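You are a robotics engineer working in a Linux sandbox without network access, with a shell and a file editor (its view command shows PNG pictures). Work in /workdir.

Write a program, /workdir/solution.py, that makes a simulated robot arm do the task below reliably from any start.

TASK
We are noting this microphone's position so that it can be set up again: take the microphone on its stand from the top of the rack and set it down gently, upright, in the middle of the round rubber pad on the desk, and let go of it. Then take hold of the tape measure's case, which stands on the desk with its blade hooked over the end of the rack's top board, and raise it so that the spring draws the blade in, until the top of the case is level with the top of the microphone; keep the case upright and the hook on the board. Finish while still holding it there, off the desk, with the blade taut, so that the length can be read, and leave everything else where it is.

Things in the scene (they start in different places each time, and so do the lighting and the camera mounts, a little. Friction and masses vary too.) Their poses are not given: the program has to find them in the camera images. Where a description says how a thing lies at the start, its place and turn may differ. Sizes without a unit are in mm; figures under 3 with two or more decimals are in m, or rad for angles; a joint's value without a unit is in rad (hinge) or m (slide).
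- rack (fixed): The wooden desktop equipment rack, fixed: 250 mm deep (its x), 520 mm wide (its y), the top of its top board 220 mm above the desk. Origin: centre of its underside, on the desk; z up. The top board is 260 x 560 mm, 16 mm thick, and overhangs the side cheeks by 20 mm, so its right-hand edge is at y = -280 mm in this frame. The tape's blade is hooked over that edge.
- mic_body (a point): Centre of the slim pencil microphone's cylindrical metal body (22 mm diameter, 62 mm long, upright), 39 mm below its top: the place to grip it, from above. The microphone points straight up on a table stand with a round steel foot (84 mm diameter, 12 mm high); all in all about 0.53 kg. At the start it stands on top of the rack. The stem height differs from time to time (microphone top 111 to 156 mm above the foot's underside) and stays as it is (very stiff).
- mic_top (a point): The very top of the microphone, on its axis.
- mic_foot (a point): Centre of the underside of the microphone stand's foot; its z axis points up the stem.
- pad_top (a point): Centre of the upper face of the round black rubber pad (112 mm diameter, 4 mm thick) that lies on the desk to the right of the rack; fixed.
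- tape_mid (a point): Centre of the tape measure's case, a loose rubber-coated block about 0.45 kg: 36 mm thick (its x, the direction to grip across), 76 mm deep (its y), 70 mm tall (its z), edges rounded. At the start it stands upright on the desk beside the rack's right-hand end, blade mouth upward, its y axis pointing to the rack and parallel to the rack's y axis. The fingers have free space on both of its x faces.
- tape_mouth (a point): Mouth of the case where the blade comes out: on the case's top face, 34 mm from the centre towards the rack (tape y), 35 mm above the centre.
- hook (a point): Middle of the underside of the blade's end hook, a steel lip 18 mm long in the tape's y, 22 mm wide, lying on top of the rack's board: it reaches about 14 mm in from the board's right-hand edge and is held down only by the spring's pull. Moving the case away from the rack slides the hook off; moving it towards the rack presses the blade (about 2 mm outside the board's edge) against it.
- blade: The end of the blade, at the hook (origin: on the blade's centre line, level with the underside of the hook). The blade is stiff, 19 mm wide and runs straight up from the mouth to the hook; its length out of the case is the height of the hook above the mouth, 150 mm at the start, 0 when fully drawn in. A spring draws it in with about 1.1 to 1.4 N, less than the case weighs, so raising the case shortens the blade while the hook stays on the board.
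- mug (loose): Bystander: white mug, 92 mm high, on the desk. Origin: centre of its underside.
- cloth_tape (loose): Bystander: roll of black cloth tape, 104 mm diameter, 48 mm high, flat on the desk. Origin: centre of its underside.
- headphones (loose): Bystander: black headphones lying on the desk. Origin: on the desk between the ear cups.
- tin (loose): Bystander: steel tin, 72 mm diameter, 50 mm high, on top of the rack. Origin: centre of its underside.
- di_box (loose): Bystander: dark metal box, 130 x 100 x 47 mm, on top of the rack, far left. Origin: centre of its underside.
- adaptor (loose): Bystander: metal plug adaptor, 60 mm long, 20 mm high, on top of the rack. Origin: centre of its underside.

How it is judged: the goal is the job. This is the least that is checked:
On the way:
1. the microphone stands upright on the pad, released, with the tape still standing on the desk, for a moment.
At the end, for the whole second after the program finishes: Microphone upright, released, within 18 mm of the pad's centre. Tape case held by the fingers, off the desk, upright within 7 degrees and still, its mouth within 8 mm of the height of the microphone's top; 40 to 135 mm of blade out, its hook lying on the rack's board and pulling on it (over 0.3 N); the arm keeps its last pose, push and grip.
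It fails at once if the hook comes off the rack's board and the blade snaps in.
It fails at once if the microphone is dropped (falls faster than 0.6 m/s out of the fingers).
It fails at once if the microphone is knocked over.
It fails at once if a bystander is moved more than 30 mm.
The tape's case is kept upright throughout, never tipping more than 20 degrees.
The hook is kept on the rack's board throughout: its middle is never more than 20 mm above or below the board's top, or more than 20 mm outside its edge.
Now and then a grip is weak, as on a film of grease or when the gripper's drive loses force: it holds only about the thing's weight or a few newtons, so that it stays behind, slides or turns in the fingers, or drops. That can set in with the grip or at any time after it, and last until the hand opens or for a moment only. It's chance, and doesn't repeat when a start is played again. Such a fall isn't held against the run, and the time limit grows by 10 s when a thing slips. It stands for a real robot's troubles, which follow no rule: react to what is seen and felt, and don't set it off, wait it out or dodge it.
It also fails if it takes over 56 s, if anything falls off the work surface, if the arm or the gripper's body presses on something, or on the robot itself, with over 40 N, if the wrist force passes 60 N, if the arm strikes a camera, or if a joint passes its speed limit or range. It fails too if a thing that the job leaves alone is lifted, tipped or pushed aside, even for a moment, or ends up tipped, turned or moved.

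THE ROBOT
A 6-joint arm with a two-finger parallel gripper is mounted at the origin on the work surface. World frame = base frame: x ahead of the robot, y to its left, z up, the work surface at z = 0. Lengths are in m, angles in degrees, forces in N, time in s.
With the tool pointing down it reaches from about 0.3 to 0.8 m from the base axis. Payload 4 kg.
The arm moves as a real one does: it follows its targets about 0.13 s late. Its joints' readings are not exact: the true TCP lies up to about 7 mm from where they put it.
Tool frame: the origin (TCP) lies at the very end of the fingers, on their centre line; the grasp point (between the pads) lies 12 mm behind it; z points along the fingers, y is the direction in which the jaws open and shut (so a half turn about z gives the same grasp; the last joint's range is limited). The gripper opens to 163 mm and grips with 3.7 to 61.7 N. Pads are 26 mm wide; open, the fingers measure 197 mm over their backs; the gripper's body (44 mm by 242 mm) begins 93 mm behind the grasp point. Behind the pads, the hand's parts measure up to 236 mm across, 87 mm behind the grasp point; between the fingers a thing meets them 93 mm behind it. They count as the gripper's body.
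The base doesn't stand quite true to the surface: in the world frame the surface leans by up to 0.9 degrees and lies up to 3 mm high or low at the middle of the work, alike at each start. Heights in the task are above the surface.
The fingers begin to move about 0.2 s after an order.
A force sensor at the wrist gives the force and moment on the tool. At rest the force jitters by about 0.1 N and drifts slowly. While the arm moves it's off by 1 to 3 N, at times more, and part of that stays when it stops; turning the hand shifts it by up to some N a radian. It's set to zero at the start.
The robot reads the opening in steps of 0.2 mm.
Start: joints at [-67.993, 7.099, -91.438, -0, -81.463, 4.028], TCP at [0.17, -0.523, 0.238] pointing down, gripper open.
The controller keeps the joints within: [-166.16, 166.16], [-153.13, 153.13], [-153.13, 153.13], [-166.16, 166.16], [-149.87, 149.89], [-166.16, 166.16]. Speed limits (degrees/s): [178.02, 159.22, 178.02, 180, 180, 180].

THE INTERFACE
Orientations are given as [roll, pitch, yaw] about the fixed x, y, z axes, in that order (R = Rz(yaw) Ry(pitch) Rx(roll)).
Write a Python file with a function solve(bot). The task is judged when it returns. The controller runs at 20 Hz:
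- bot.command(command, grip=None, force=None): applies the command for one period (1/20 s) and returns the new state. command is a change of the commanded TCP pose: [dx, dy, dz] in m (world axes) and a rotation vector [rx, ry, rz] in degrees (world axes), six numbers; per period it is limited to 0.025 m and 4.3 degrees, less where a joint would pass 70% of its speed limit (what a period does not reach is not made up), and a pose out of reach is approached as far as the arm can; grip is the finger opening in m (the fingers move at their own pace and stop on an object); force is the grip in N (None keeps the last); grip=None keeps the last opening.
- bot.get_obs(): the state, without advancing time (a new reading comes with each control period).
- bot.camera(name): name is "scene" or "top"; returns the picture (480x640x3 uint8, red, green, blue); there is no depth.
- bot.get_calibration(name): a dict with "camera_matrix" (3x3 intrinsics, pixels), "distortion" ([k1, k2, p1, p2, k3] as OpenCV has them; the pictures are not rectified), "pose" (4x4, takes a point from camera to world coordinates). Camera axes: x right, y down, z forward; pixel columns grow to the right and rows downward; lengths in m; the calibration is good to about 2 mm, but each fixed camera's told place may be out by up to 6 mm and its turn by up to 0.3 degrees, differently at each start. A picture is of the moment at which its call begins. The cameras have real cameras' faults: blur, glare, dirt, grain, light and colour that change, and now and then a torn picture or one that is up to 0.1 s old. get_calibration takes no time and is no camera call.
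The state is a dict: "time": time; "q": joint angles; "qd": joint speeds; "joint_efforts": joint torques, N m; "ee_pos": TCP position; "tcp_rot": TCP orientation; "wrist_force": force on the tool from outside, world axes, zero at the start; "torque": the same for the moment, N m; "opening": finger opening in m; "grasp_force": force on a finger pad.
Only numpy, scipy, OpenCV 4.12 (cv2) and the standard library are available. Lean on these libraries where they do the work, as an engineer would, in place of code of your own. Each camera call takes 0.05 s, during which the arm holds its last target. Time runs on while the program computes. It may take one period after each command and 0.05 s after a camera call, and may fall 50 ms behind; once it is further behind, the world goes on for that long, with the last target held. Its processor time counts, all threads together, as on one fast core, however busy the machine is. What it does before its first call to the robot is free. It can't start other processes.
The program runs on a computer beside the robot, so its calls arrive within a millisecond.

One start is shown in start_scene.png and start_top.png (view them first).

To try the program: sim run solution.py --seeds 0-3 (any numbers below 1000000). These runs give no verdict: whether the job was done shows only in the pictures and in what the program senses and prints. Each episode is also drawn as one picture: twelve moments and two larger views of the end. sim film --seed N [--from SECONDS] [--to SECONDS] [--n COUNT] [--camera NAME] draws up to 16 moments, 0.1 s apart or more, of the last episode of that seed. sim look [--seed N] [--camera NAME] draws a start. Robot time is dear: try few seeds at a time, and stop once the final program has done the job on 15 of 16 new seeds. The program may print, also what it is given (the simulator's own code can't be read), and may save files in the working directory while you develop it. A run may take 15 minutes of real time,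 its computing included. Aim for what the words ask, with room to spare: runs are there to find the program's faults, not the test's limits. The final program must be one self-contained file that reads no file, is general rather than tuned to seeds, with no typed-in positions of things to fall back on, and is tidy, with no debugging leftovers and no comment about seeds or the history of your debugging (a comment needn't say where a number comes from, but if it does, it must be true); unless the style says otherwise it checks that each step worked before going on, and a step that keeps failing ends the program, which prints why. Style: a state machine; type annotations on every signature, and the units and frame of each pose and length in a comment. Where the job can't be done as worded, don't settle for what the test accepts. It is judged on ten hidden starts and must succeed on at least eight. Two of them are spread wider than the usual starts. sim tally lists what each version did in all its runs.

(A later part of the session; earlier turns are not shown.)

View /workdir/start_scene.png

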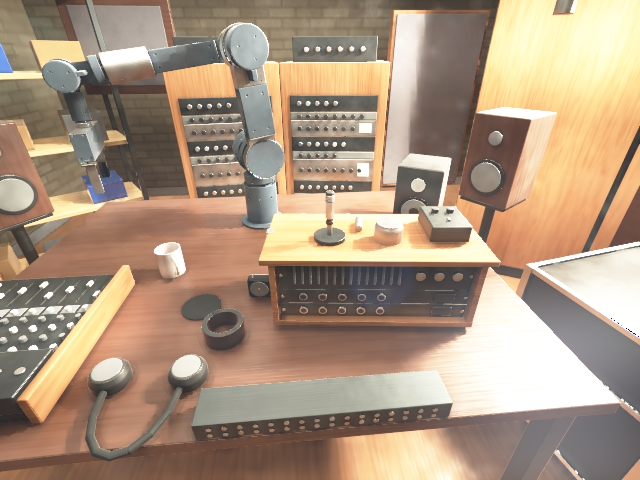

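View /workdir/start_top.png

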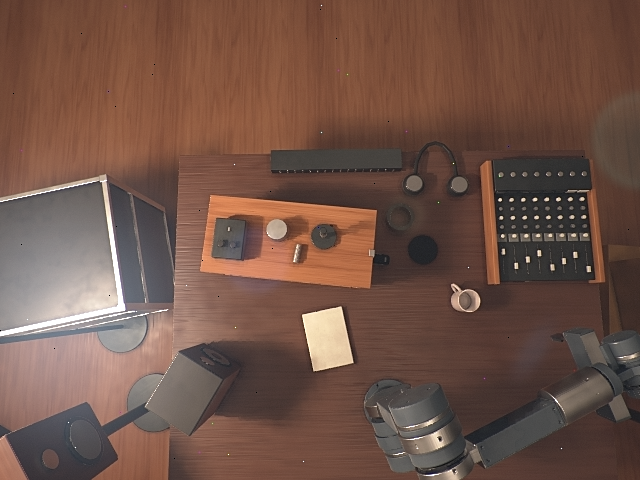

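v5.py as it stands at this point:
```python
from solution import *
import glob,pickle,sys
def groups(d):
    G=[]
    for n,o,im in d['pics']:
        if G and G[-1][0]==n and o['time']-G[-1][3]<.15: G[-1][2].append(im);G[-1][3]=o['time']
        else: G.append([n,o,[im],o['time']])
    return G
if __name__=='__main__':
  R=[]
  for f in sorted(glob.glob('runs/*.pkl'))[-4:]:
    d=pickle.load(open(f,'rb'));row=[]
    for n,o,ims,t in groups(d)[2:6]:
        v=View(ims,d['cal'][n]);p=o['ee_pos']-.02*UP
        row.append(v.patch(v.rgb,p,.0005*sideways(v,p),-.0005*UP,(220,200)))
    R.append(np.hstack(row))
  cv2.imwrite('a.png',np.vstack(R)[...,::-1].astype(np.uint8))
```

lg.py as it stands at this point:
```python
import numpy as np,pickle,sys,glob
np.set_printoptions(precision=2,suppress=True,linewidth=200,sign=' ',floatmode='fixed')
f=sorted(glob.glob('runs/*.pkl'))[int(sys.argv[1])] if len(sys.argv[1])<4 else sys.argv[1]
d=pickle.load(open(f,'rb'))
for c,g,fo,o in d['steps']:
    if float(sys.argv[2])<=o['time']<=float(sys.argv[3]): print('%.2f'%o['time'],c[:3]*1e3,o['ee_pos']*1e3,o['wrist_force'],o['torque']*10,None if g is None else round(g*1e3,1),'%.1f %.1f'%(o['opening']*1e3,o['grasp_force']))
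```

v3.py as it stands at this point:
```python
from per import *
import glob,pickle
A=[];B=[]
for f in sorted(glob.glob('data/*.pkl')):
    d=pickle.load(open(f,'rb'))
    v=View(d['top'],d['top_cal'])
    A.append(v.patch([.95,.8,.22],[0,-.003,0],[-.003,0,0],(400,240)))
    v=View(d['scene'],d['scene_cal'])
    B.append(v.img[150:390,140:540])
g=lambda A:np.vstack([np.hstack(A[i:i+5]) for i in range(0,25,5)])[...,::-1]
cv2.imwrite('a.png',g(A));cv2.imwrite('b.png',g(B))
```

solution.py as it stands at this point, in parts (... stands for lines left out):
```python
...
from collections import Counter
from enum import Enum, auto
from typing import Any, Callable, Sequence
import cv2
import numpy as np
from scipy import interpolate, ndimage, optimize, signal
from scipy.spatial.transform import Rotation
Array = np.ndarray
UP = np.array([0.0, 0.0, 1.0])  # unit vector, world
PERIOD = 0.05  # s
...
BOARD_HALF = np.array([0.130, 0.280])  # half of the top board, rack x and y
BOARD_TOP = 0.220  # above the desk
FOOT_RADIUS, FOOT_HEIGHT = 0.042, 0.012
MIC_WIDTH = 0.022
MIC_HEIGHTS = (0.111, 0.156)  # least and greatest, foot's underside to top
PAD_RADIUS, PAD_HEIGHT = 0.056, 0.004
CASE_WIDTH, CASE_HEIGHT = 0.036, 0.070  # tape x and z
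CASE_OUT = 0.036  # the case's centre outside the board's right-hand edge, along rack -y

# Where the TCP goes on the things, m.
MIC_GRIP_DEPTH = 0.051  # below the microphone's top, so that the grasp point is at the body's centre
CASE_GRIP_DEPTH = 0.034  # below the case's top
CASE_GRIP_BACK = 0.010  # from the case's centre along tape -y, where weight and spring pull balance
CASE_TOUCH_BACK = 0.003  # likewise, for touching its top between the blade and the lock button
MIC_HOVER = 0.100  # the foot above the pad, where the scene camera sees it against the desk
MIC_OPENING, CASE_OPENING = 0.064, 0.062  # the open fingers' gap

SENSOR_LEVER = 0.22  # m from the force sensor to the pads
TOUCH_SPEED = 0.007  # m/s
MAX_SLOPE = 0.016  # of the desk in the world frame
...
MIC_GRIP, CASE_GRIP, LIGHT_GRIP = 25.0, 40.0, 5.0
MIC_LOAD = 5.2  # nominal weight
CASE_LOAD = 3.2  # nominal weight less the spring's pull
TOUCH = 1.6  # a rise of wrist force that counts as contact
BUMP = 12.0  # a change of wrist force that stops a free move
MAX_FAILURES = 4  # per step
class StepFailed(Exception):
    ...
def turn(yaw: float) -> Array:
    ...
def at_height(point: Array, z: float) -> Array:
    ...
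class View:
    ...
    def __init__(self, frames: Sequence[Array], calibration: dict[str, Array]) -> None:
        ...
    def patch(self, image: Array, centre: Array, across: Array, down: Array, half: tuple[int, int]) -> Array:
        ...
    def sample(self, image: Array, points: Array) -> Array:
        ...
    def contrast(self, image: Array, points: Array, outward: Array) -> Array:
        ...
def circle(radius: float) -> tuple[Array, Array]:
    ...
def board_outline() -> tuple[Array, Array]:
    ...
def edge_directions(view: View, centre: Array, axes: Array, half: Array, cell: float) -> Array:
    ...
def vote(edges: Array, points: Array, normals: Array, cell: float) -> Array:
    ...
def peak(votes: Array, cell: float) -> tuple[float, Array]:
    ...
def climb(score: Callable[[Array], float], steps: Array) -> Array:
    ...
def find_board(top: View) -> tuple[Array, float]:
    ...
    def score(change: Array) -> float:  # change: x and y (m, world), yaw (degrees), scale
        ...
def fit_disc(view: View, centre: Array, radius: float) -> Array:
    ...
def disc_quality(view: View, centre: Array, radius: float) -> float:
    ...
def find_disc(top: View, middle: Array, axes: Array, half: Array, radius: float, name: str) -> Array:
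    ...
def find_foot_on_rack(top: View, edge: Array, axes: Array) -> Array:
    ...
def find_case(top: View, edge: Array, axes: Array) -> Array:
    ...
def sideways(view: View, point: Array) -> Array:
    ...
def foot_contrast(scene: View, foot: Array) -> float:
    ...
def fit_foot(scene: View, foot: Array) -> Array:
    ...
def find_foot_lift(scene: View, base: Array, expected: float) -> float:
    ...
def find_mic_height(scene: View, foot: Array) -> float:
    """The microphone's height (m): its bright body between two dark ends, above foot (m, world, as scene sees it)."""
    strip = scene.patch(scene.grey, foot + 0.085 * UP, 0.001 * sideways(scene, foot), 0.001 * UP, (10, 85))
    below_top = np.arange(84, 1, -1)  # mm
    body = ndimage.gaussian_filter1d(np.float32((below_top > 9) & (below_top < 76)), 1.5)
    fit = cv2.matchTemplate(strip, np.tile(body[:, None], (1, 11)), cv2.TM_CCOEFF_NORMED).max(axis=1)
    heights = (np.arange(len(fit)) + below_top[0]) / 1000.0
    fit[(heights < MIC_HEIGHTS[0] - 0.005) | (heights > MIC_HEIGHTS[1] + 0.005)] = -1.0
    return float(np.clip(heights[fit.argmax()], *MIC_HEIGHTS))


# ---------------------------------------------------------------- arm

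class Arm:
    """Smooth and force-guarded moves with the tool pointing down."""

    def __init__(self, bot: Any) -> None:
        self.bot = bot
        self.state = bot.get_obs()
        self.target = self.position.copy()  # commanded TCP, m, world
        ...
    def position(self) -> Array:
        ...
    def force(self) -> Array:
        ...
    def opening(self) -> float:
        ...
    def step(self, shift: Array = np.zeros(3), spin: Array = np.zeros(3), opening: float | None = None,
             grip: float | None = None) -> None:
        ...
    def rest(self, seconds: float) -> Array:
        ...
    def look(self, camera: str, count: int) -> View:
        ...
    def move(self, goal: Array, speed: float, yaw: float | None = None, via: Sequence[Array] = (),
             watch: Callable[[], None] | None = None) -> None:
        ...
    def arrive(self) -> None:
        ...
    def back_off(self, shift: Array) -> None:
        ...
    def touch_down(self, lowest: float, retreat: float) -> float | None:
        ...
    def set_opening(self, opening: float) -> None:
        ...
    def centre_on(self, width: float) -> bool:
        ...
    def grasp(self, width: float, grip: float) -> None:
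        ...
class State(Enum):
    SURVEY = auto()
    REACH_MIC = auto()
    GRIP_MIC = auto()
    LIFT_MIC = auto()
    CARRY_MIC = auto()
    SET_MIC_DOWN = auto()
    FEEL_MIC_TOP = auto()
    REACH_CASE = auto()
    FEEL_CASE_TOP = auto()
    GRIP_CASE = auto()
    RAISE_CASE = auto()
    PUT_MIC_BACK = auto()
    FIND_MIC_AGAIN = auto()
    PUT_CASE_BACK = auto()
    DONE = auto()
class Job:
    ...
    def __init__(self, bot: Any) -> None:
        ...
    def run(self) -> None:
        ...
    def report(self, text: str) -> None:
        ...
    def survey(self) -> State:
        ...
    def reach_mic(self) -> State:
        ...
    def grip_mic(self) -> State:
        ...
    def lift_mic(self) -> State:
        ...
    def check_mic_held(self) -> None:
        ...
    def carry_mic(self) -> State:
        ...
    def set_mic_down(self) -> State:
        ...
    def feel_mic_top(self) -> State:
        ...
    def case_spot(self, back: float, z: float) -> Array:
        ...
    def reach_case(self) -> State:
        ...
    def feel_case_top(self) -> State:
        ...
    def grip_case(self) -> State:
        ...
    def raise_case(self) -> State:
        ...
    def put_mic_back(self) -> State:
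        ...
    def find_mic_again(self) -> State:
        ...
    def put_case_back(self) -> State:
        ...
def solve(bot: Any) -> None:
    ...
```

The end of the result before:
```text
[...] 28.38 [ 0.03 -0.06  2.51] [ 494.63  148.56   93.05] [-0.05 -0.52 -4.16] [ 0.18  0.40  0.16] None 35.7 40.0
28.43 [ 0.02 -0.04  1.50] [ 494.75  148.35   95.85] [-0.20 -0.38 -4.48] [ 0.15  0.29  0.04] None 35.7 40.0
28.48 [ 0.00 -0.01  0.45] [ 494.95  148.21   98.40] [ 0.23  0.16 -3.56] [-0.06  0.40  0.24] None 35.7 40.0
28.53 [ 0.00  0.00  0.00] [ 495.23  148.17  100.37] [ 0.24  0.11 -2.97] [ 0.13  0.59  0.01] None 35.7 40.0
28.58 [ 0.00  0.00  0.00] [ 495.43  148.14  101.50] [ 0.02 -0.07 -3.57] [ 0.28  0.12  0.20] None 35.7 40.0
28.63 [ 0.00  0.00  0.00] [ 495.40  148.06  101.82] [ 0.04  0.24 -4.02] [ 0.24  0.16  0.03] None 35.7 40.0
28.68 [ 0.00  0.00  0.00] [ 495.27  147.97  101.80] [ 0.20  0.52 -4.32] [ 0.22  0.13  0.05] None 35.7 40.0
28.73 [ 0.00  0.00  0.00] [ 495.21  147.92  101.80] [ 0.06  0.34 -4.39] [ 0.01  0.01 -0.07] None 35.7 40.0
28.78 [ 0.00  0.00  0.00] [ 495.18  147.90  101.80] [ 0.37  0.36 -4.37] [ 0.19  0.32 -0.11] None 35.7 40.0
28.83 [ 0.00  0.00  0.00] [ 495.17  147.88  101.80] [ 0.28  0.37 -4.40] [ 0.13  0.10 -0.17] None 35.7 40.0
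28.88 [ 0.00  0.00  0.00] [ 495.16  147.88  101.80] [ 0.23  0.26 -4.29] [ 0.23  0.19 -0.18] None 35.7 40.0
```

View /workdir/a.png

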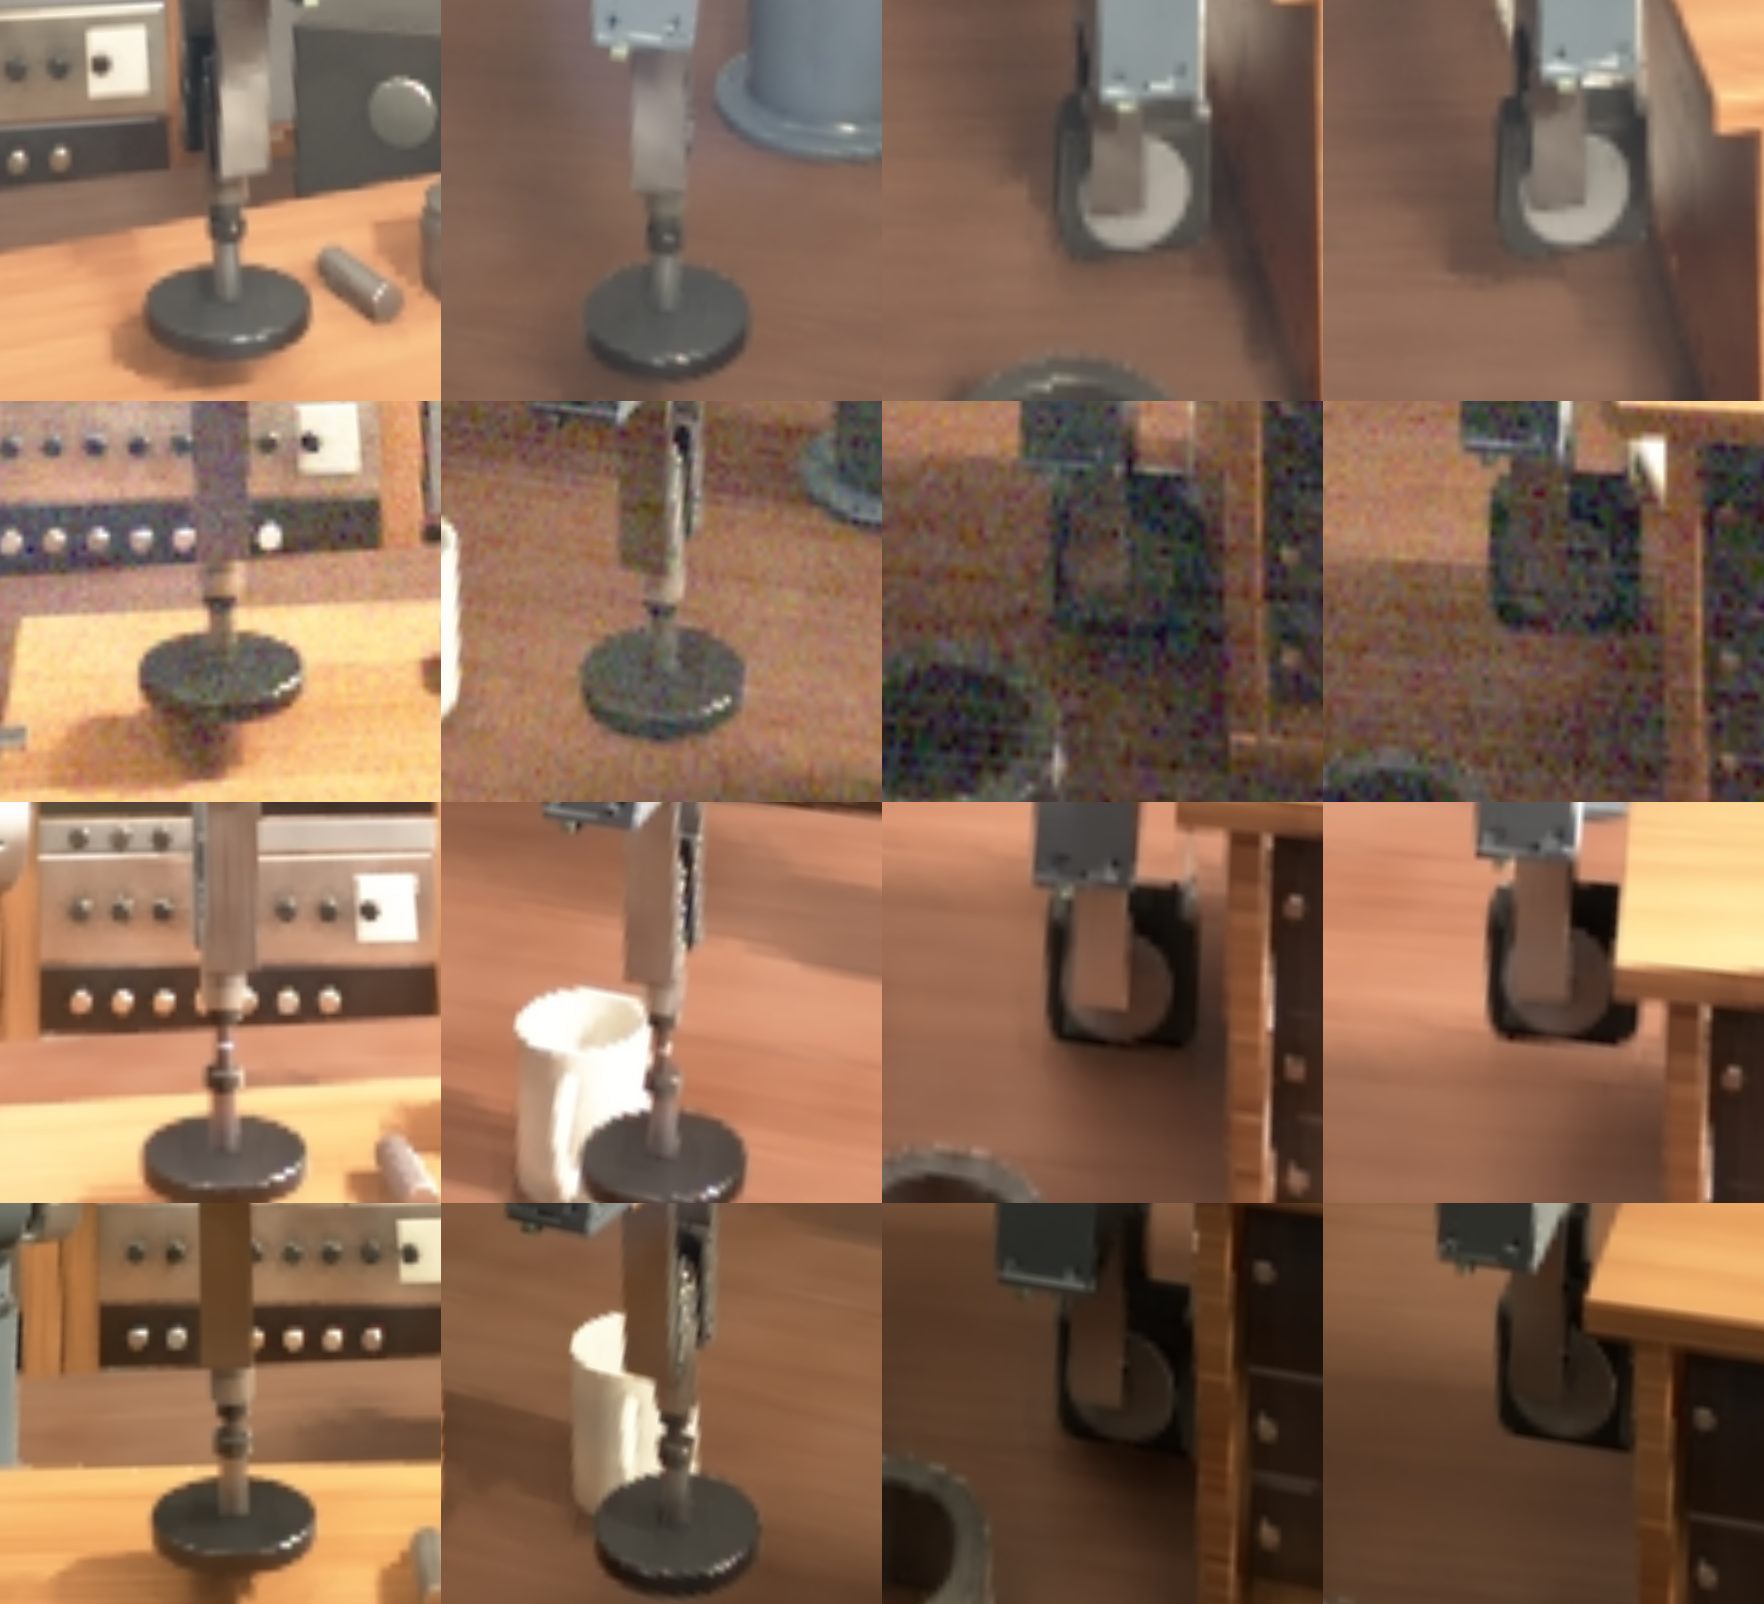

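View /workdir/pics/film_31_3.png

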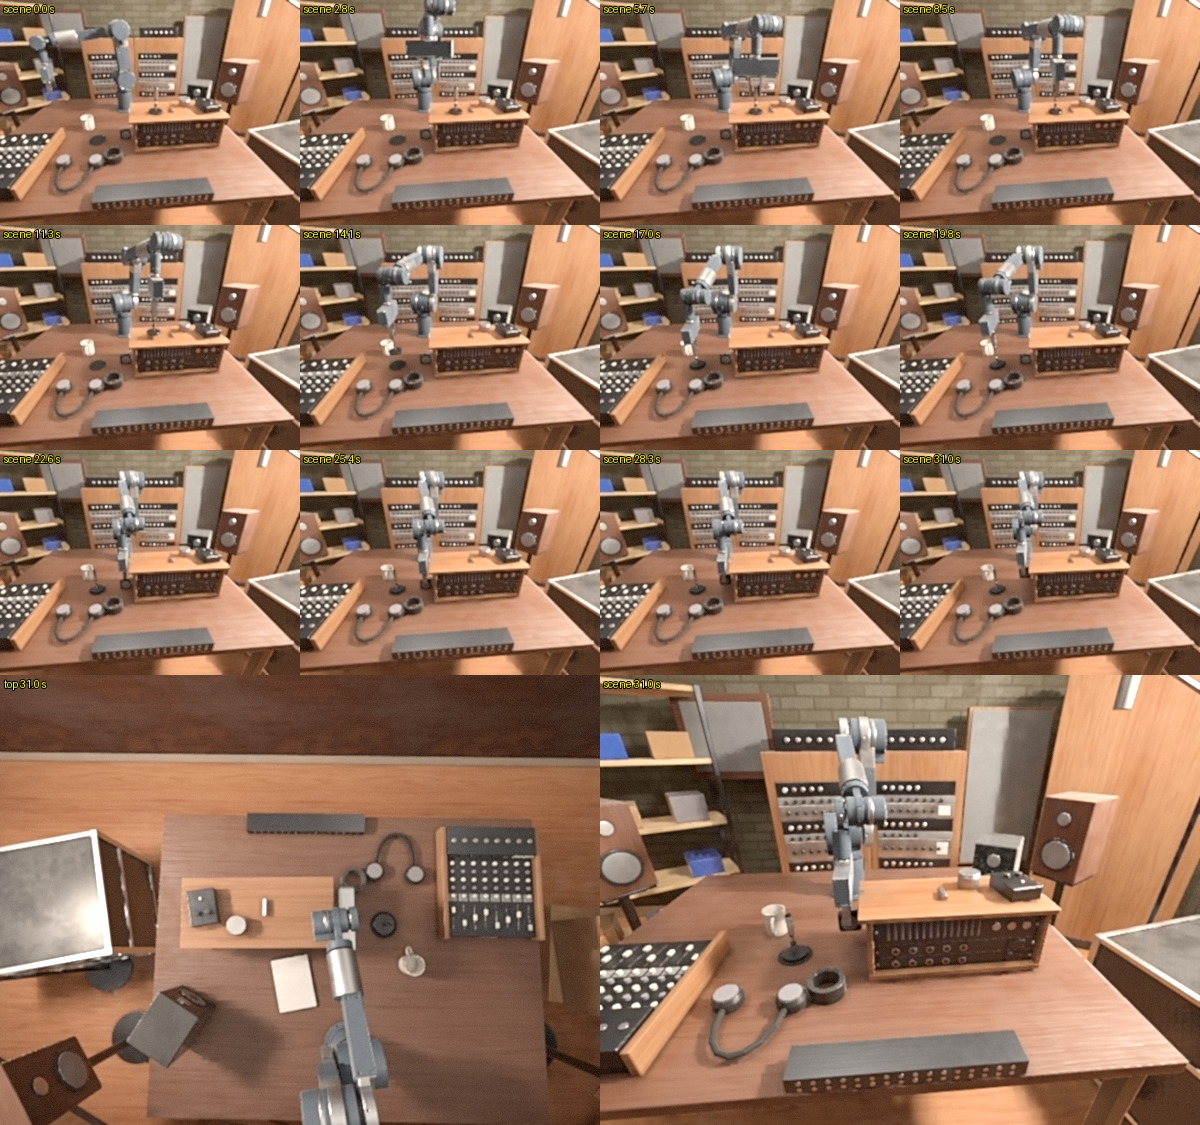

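```bash
cd /workdir; python3 - <<'E'
s=open('solution.py').read()
s=s.replace("CASE_GRIP_BACK = 0.010","CASE_GRIP_BACK = 0.015")
s=s.replace('''np.arange(84, 1, -1)  # mm
    body = ndimage.gaussian_filter1d(np.float32((below_top > 9) & (below_top < 76)), 1.5)''','''np.arange(81, -2, -1)  # mm
    body = ndimage.gaussian_filter1d(np.float32((below_top > 6) & (below_top < 73)), 1.5)''')
s=s.replace('''

# ---------------------------------------------------------------- arm''','''

def find_case_bottom(scene: View, base: Array, axes: Array, lowest: float, highest: float) -> float:
    """The height (m, from lowest to highest) of the case's lower edge above base (m, world, as scene sees it)."""
    rack_x, rack_y = axes[:, 0], axes[:, 1]
    heights = np.arange(lowest - 0.006, highest + 0.006, 0.0005)  # m
    # The part of the face towards the camera that is furthest from the rack, which may hide the rest.
    edge = base + CASE_WIDTH / 2 * rack_x + np.linspace(-0.028, 0.012, 16)[:, None] * rack_y
    wood = scene.rgb[..., 0] - 0.8 * scene.rgb[..., 2]
    profile = scene.sample(wood, edge + heights[:, None, None] * UP).mean(axis=1)
    darkening = -ndimage.gaussian_filter1d(profile, 4.0, order=1)[12:-12]
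    return float(heights[12 + darkening.argmax()])


# ---------------------------------------------------------------- arm''')
open('solution.py','w').write(s)
E
cat > exp2.py <<'E'

def solve(bot):
    j=Job(bot);arm=j.arm
    j.survey();j.reach_mic();j.grip_mic();j.lift_mic()
    true=j.pad.copy();k=int(abs(j.yaw)*1000)%4
    d=np.array([[.006,.003,0],[.02,.022,0],[-.03,.03,0],[0,.012,0]][k]);print('shift',d,'pad',true)
    j.pad=j.pad+d;j.pad_in_scene=j.pad_in_scene+d
    j.carry_mic();j.set_mic_down();j.feel_mic_top();j.reach_case();j.feel_case_top()
    arm.move(j.case_spot(.003,.085),.1)
    arm.move(j.case_spot(.065,.085),.1);arm.move(j.case_spot(.065,.008),.1)
    print('desk',arm.touch_down(-.015,.004),'case top',j.case_top_z)
    arm.move(j.case_spot(.065,.3),.3)
    arm.move(np.array([.25,-.42,.35]),.45);arm.rest(.3)
    arm.look('top',5);arm.look('scene',5)
E
cat solution.py exp2.py wrap.py > dev2.py; mkdir -p old; mv runs/r17992156* old/; sim run dev2.py --seeds 7,13,17,22 
cat > v6.py <<'E'
from v5 import *
for f in sorted(glob.glob('runs/*.pkl')):
    d=pickle.load(open(f,'rb'));G=groups(d)
    if G[-2][0]=='top' or len(G)<6: continue
    V=[View(g[2],d['cal'][g[0]]) for g in G]
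    edge,yaw=find_board(V[0]);ax=turn(yaw);case=find_case(V[0],edge,ax)
    pad=find_disc(V[0],at_height(edge-.27*ax[:,1],.004),ax,np.array([.25,.19]),PAD_RADIUS,'')
    base=case+fit_disc(V[1],pad,PAD_RADIUS)-pad
    lift=G[-1][1]['ee_pos'][2]-G[-2][1]['ee_pos'][2]
    print(np.round([find_case_bottom(V[1],base,ax,-.01,.012),find_case_bottom(V[-2],base,ax,-.01,.012),find_case_bottom(V[-1],base,ax,lift-.035,lift+.012)-lift],4))
E
python3 v6.py
```

```text
seed 7: ran (33.31 s, 0.31 s of it while the program computed)
  peaks (forces smoothed over 0.04 s; joint_speed as a share of its limit): {'wrist_N': 17.46, 'joint_speed': 0.42}
  printed:
      0.0 s  DBG [0.535  0.1553 0.22  ] [ 0.5105 -0.2129  0.004 ] [ 0.4525 -0.0331  0.    ] -3.6 H 0.135
     10.3 s  DBG offset [0.0001 0.0012 0.    ]
     11.1 s  DBG weight 5.58 lift 0.0251 seen 0.0260
    shift [0.02  0.022 0.   ] pad [ 0.5105 -0.2129  0.004 ]
     14.1 s  DBG hover 0.0977 seen 0.1017
     17.3 s  DBG landing -0.0038
     20.3 s  DBG mic top 0.1339 vs -0.0021
     24.4 s  DBG case top 0.0671 vs 0.0022
    desk -0.003696138152508941 case top 0.06707545090738029
    /workdir/runs/r1799216021.86.pkl
seed 13: ran (35.28 s, 0.33 s of it while the program computed)
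  peaks (forces smoothed over 0.04 s; joint_speed as a share of its limit): {'wrist_N': 10.46, 'joint_speed': 0.42}
  printed:
      0.0 s  DBG [0.5808 0.2041 0.22  ] [ 0.5721 -0.1552  0.004 ] [0.5484 0.069  0.    ] -3.4 H 0.127
     10.0 s  DBG offset [-0.0045 -0.0054  0.    ]
     10.8 s  DBG weight 5.76 lift 0.0251 seen 0.0250
    shift [0.    0.012 0.   ] pad [ 0.5721 -0.1552  0.004 ]
     14.6 s  DBG hover 0.1006 seen 0.1036
     18.1 s  DBG landing -0.0036
     21.3 s  DBG mic top 0.1277 vs -0.0007
     25.7 s  DBG case top 0.0674 vs 0.0007
    desk -0.0031612813174349656 case top 0.06740313799746298
    /workdir/runs/r1799216023.60.pkl
seed 17: ran (21.09 s, 0.29 s of it while the program computed)
  peaks (forces smoothed over 0.04 s; joint_speed as a share of its limit): {'wrist_N': 9.86, 'joint_speed': 0.42}
  printed:
      0.0 s  DBG [0.4819 0.2238 0.22  ] [ 0.5583 -0.0782  0.004 ] [0.538 0.093 0.   ] 2.7 H 0.126
      9.9 s  DBG offset [ 0.0074 -0.0046  0.    ]
     10.8 s  DBG weight 5.61 lift 0.0255 seen 0.0260
    shift [0.    0.012 0.   ] pad [ 0.5583 -0.0782  0.004 ]
     13.7 s  DBG hover 0.0977 seen 0.1037
     16.8 s  DBG landing -0.0038
     19.5 s  DBG mic top 0.1271 vs 0.0003
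    Traceback (most recent call last):
      File "/workdir/dev2.py", line 708, in solve
        try: _solve(P())
             ~~~~~~^^^^^
      File "/workdir/dev2.py", line 689, in solve
        j.carry_mic();j.set_mic_down();j.feel_mic_top();j.reach_case();j.feel_case_top()
                                                        ~~~~~~~~~~~~^^
      File "/workdir/dev2.py", line 624, in reach_case
        arm.move(self.case_spot(CASE_TOUCH_BACK, CASE_HEIGHT + 0.012), 0.2,
        ~~~~~~~~^^^^^^^^^^^^^^^^^^^^^^^^^^^^^^^^^^^^^^^^^^^^^^^^^^^^^^^^^^^
      File "/workdir/dev2.py", line 347, in move
        raise StepFailed("the hand ran into something")
    program.StepFailed: the hand ran into something
    
    /workdir/runs/r1799216003.81.pkl
seed 22: ran (33.5 s, 0.3 s of it while the program computed)
  peaks (forces smoothed over 0.04 s; joint_speed as a share of its limit): {'wrist_N': 15.3, 'joint_speed': 0.42}
  printed:
      0.0 s  DBG [0.4747 0.2347 0.22  ] [ 0.4857 -0.1767  0.004 ] [0.4898 0.0469 0.    ] 1.9 H 0.145
     10.4 s  DBG offset [0.0012 0.     0.    ]
     11.2 s  DBG weight 5.71 lift 0.0251 seen 0.0260
    shift [0.02  0.022 0.   ] pad [ 0.4857 -0.1767  0.004 ]
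     14.4 s  DBG hover 0.0977 seen 0.1047
     17.6 s  DBG landing -0.0042
     20.4 s  DBG mic top 0.1456 vs -0.0001
     24.4 s  DBG case top 0.0676 vs 0.0010
    desk -0.003043475641498738 case top 0.06757869985040202
    /workdir/runs/r1799216019.79.pkl
seed 7 drawn, picture: /workdir/pics/film_35_7.png
seed 13 drawn, picture: /workdir/pics/film_35_13.png
seed 17 drawn, picture: /workdir/pics/film_35_17.png
seed 22 drawn, picture: /workdir/pics/film_35_22.png
4 run
[0.01   0.0095 0.0085]
[-0.002  -0.005   0.0115]
[0.0095 0.0095 0.01  ]
[0.0115 0.0115 0.0105]
```

```bash
cd /workdir; python3 lg.py runs/r1799216003.81.pkl 19.1 22; sim film --seed 17 --from 19.5 --to 21.1 --n 6
```

```text
19.14 [-0.00 -0.00 -0.35] [565.01 -69.79 128.21] [ 0.23  0.32  0.32] [-0.26  0.22 -0.10] None 0.5 0.0
19.19 [-0.00 -0.00 -0.35] [564.96 -69.78 127.74] [ 0.30  0.19  0.23] [-0.15  0.25 -0.06] None 0.5 0.0
19.24 [-0.00 -0.00 -0.35] [564.93 -69.78 127.29] [ 0.05  0.40  1.03] [-0.28  0.02 -0.16] None 0.5 0.4
19.29 [-0.00 -0.00 -0.35] [564.99 -69.79 127.10] [-1.48  0.56  8.54] [ 0.60  2.76  0.03] None 0.5 4.1
19.34 [ 0.00  0.00  3.15] [565.01 -69.79 127.07] [-1.73  0.68  9.90] [ 0.66  3.58 -0.13] None 0.5 4.8
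19.39 [ 0.00  0.00  0.00] [565.01 -69.80 127.07] [-1.70  0.58 10.07] [ 0.71  3.60 -0.08] None 0.5 4.8
19.44 [ 0.00  0.00  0.00] [565.01 -69.80 127.07] [-1.79  0.51 10.11] [ 0.39  3.43 -0.28] None 0.5 4.8
19.49 [ 0.00  0.00  0.00] [565.01 -69.80 127.08] [-1.83  0.48 10.08] [ 0.46  3.48 -0.14] None 0.5 4.8
19.54 [-0.00  0.03  0.71] [564.97 -69.79 127.08] [-0.84  0.42  9.54] [ 0.46  1.64 -0.01] None 0.5 4.6
19.59 [-0.03  0.23  2.61] [564.91 -69.79 127.09] [ 0.34  0.31  9.12] [ 0.25 -0.96 -0.30] None 0.5 4.4
19.64 [-0.19  1.30  4.97] [564.67 -69.77 127.19] [ 3.18 -0.07  4.87] [-0.36 -5.91 -0.23] None 0.5 2.4
19.69 [-0.56  3.83  6.42] [563.31 -69.42 127.97] [ 0.84 -0.13 -0.51] [-0.44 -0.08  0.01] None 0.5 0.0
19.74 [-0.96  6.67  5.95] [561.39 -68.10 130.61] [-0.30 -0.14 -1.94] [-0.69  0.48  0.03] None 0.5 0.0
19.79 [ -2.18  -9.54 -14.00] [560.90 -65.18 135.64] [-0.10  0.52 -0.45] [ 0.19  0.73 -0.07] None 0.5 0.0
picture: /workdir/pics/part_0_17.png
```

```bash
cd /workdir; cat > v6.py <<'E'
from v5 import *
np.set_printoptions(precision=1,suppress=True)
def prof(scene, base, axes, lowest, highest,mode):
    rack_x, rack_y = axes[:, 0], axes[:, 1]
    heights = np.arange(lowest - 0.006, highest + 0.006, 0.0005)  # m
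    edge = base + CASE_WIDTH / 2 * rack_x + np.linspace(-0.028, 0.014, 16)[:, None] * rack_y
    r,g,b=[ndimage.gaussian_filter1d(scene.sample(scene.rgb[...,k], edge + heights[:, None, None] * UP).mean(axis=1),3) for k in range(3)]
    p=[r-.8*b,np.log((r+10)/(.5*(g+b)+10)),np.log(r+10)-.6*np.log(.5*(g+b)+10),r-.5*(g+b)][mode]
    dk = -ndimage.gaussian_filter1d(p, 4.0, order=1)[12:-12]
    return heights[12 + dk.argmax()]*1e3
for f in sorted(glob.glob('data/*.pkl'))+sorted(glob.glob('runs/*.pkl')):
    d=pickle.load(open(f,'rb'))
    if 'pics' in d:
        G=groups(d);V=[View(g[2],d['cal'][g[0]]) for g in G]
        if G[-2][0]=='top' or len(G)<6: continue
    else: V=[View(d[n],d[n+'_cal']) for n in('top','scene')];G=None
    edge,yaw=find_board(V[0]);ax=turn(yaw);case=find_case(V[0],edge,ax)
    pad=find_disc(V[0],at_height(edge-.27*ax[:,1],.004),ax,np.array([.25,.19]),PAD_RADIUS,'')
    base=case+fit_disc(V[1],pad,PAD_RADIUS)-pad
    print(np.array([prof(V[1],base,ax,-.01,.025,m) for m in range(4)]),end=' ')
    if G:
        lift=G[-1][1]['ee_pos'][2]-G[-2][1]['ee_pos'][2]
        print(np.array([prof(V[-2],base,ax,-.01,.025,m) for m in range(4)]),np.array([prof(V[-1],base,ax,lift-.03,lift+.025,m)-lift*1e3 for m in range(4)]),end='')
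    print()
E
python3 v6.py; cat > v7.py <<'E'
from v5 import *
A=[];B=[]
for f in sorted(glob.glob('runs/*.pkl')):
    d=pickle.load(open(f,'rb'));G=groups(d)
    if G[-2][0]!='top': continue
    V=[View(g[2],d['cal'][g[0]]) for g in G]
    edge,yaw=find_board(V[0]);ax=turn(yaw)
    pad=find_disc(V[0],at_height(edge-.27*ax[:,1],.004),ax,np.array([.25,.19]),PAD_RADIUS,'')
    A.append(V[-2].patch(V[-2].rgb,pad,np.array([0,-.0006,0]),np.array([-.0006,0,0]),(250,200)))
    B.append(V[-1].patch(V[-1].rgb,pad+.06*UP,np.array([0,.0006,0]),-.0006*UP,(250,200)))
cv2.imwrite('a.png',np.vstack([np.hstack(A),np.hstack(B)])[...,::-1].astype(np.uint8))
E
python3 v7.py
```

View /workdir/a.png

```text
[10.  11.5 11.  10.5] 
[10.  15.5 10.5 10. ] 
[10.  15.  11.  10.5] 
[ 9.5 12.5 10.  10.5] 
[11.5 12.5 11.5 12. ] 
[ 7. 13. 10. 11.] 
[10.  14.5 11.  11. ] 
[6.5 5.5 8.  6. ] 
[10.  11.  10.5 10. ] 
[14.5 19.  16.  14.5] 
[10.  10.5 10.5 10. ] 
[10.  10.5 11.  10. ] 
[12.  16.  12.5 12.5] 
[-6.5 -3.5 10.  -5.5] 
[10.   9.  10.5  9.5] 
[11.5 12.  12.  11.5] 
[-4.5 -4.5 -4.  -5. ] 
[11.  12.5 11.5 11. ] 
[-8.5  7.  -7.  -8. ] 
[ 9.5 14.  10.5  9.5] 
[ 7. 12.  8.  7.] 
[11.  16.5 12.5 11.5] 
[13.5 14.  14.  13.5] 
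[15.5 20.5 17.  16.5] 
[14.  15.5 14.  14. ] 
[ 9.5 12.5 10.  10.5] [ 9.5 12.   9.5 10.5] [ 8.5 10.5  8.5  9.5]
[-1.5 15.  14.5 -1.5] [-5.5  7.   7.   7. ] [14.5 18.  16.  14.5]
[ 9.  14.5 10.   9. ] [ 9. 15. 10.  9.] [10. 15. 11. 10.]
[11.  16.  12.  11.5] [11.  16.  11.5 11.5] [10.5 15.5 11.5 10.5]
```

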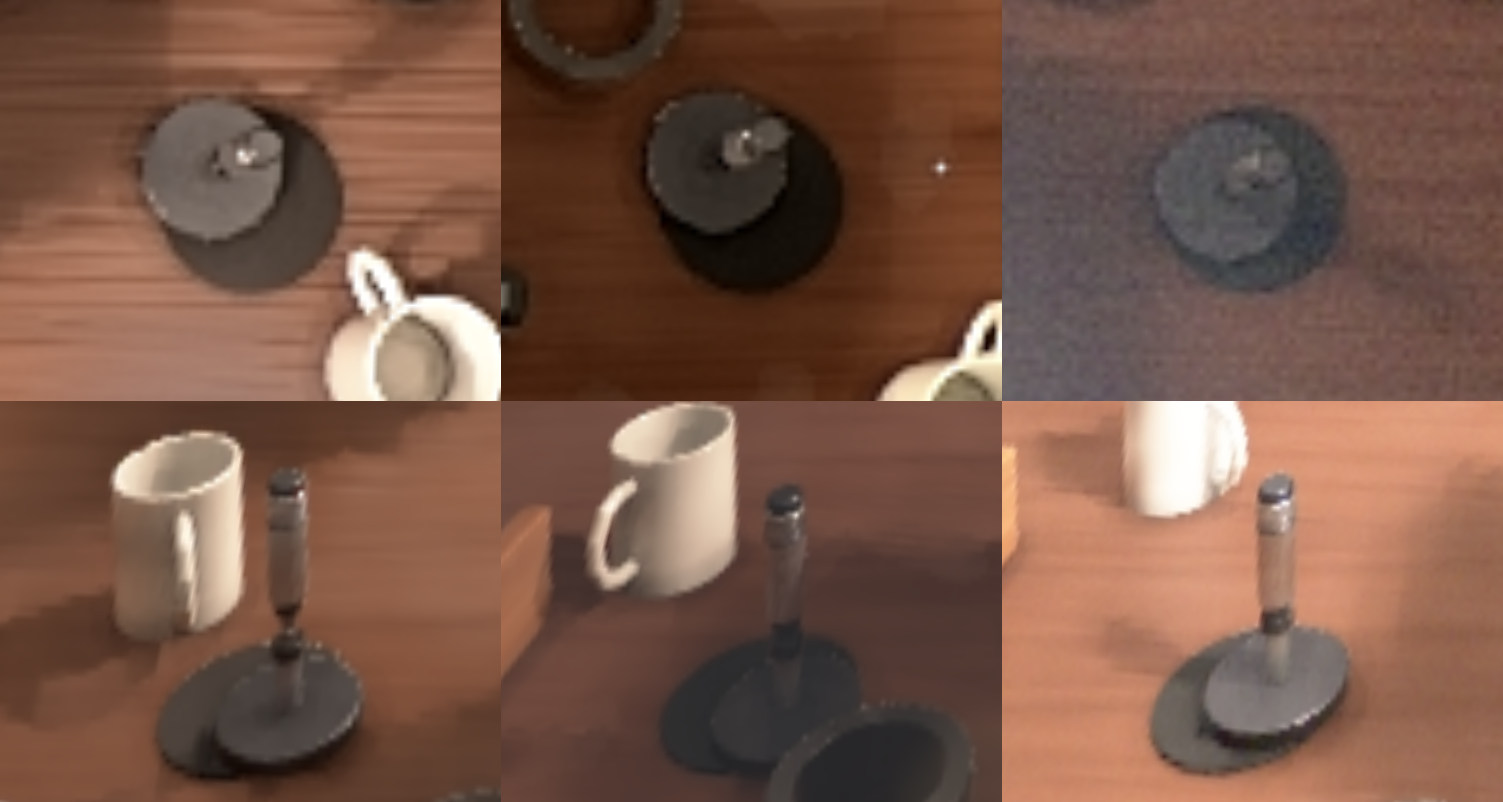

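```bash
cd /workdir; cat > v8.py <<'E'
from v5 import *
np.set_printoptions(precision=2,suppress=True)
for f in sorted(glob.glob('data/*.pkl')):
    d=pickle.load(open(f,'rb'));top=View(d['top'],d['top_cal'])
    edge,yaw=find_board(top);c=edge+.28*turn(yaw)[:,1]
    middle, half, cell = np.array([0.5, 0.1, BOARD_TOP]), np.array([0.45, 0.8]), 0.005
    E=[]
    for w in ([1,.4,-.5],[1,1,0],[.5,.5,-1]):
        top.warmth=top.rgb@np.float32(w);E.append(edge_directions(top,middle,np.eye(3),half,cell))
    E.append((E[1]+E[2])/2);s=E[1]+E[2];E.append(s/(np.linalg.norm(s,axis=2,keepdims=True)+.3))
    out=[]
    P,N=board_outline()
    for e in E:
        v=np.max([vote(e,P@turn(y).T,-N@turn(y).T,cell) for y in np.arange(-30,30.1,1.5)],0)
        u=tuple((np.rint((c-middle)[:2]/cell)+np.array(v.shape[::-1])//2).astype(int))
        t=v[u[1]-2:u[1]+3,u[0]-2:u[0]+3].max();cv2.circle(v,u,5,0,-1);out.append('%.2f/%.2f'%(t,v.max()))
    print(*out)
E
python3 v8.py
```

```text
0.96/0.70 0.97/0.70 0.90/0.64 0.94/0.67 0.86/0.64
0.95/0.67 0.96/0.69 0.89/0.59 0.93/0.64 0.86/0.62
0.97/0.59 0.97/0.62 0.92/0.57 0.95/0.55 0.86/0.54
0.97/0.61 0.98/0.62 0.91/0.54 0.94/0.58 0.86/0.56
0.96/0.72 0.94/0.76 0.91/0.67 0.92/0.68 0.85/0.66
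0.94/0.60 0.97/0.66 0.85/0.55 0.90/0.55 0.84/0.59
0.96/0.66 0.97/0.67 0.90/0.61 0.94/0.63 0.86/0.61
0.96/0.63 0.97/0.65 0.90/0.57 0.94/0.58 0.86/0.57
0.96/0.65 0.96/0.66 0.89/0.58 0.93/0.62 0.85/0.60
0.82/0.62 0.93/0.66 0.45/0.48 0.63/0.51 0.72/0.54
0.94/0.59 0.94/0.60 0.90/0.58 0.92/0.53 0.84/0.53
0.97/0.71 0.98/0.76 0.90/0.54 0.94/0.54 0.86/0.58
0.77/0.57 0.78/0.62 0.72/0.46 0.74/0.53 0.75/0.56
0.94/0.63 0.95/0.67 0.89/0.57 0.92/0.59 0.85/0.59
0.95/0.67 0.95/0.71 0.92/0.58 0.93/0.60 0.85/0.62
0.97/0.62 0.97/0.67 0.92/0.51 0.95/0.57 0.86/0.57
0.96/0.61 0.97/0.64 0.91/0.50 0.94/0.55 0.86/0.55
0.96/0.69 0.97/0.70 0.90/0.63 0.93/0.66 0.86/0.63
0.55/0.52 0.86/0.60 0.35/0.43 0.51/0.39 0.58/0.50
0.97/0.73 0.98/0.75 0.91/0.63 0.94/0.68 0.86/0.67
0.96/0.69 0.97/0.71 0.90/0.62 0.94/0.66 0.86/0.68
0.96/0.68 0.97/0.73 0.89/0.56 0.93/0.64 0.86/0.59
0.97/0.59 0.98/0.54 0.76/0.56 0.85/0.53 0.82/0.50
0.96/0.67 0.97/0.68 0.91/0.62 0.94/0.64 0.86/0.62
0.96/0.68 0.97/0.69 0.93/0.64 0.95/0.66 0.86/0.62
```

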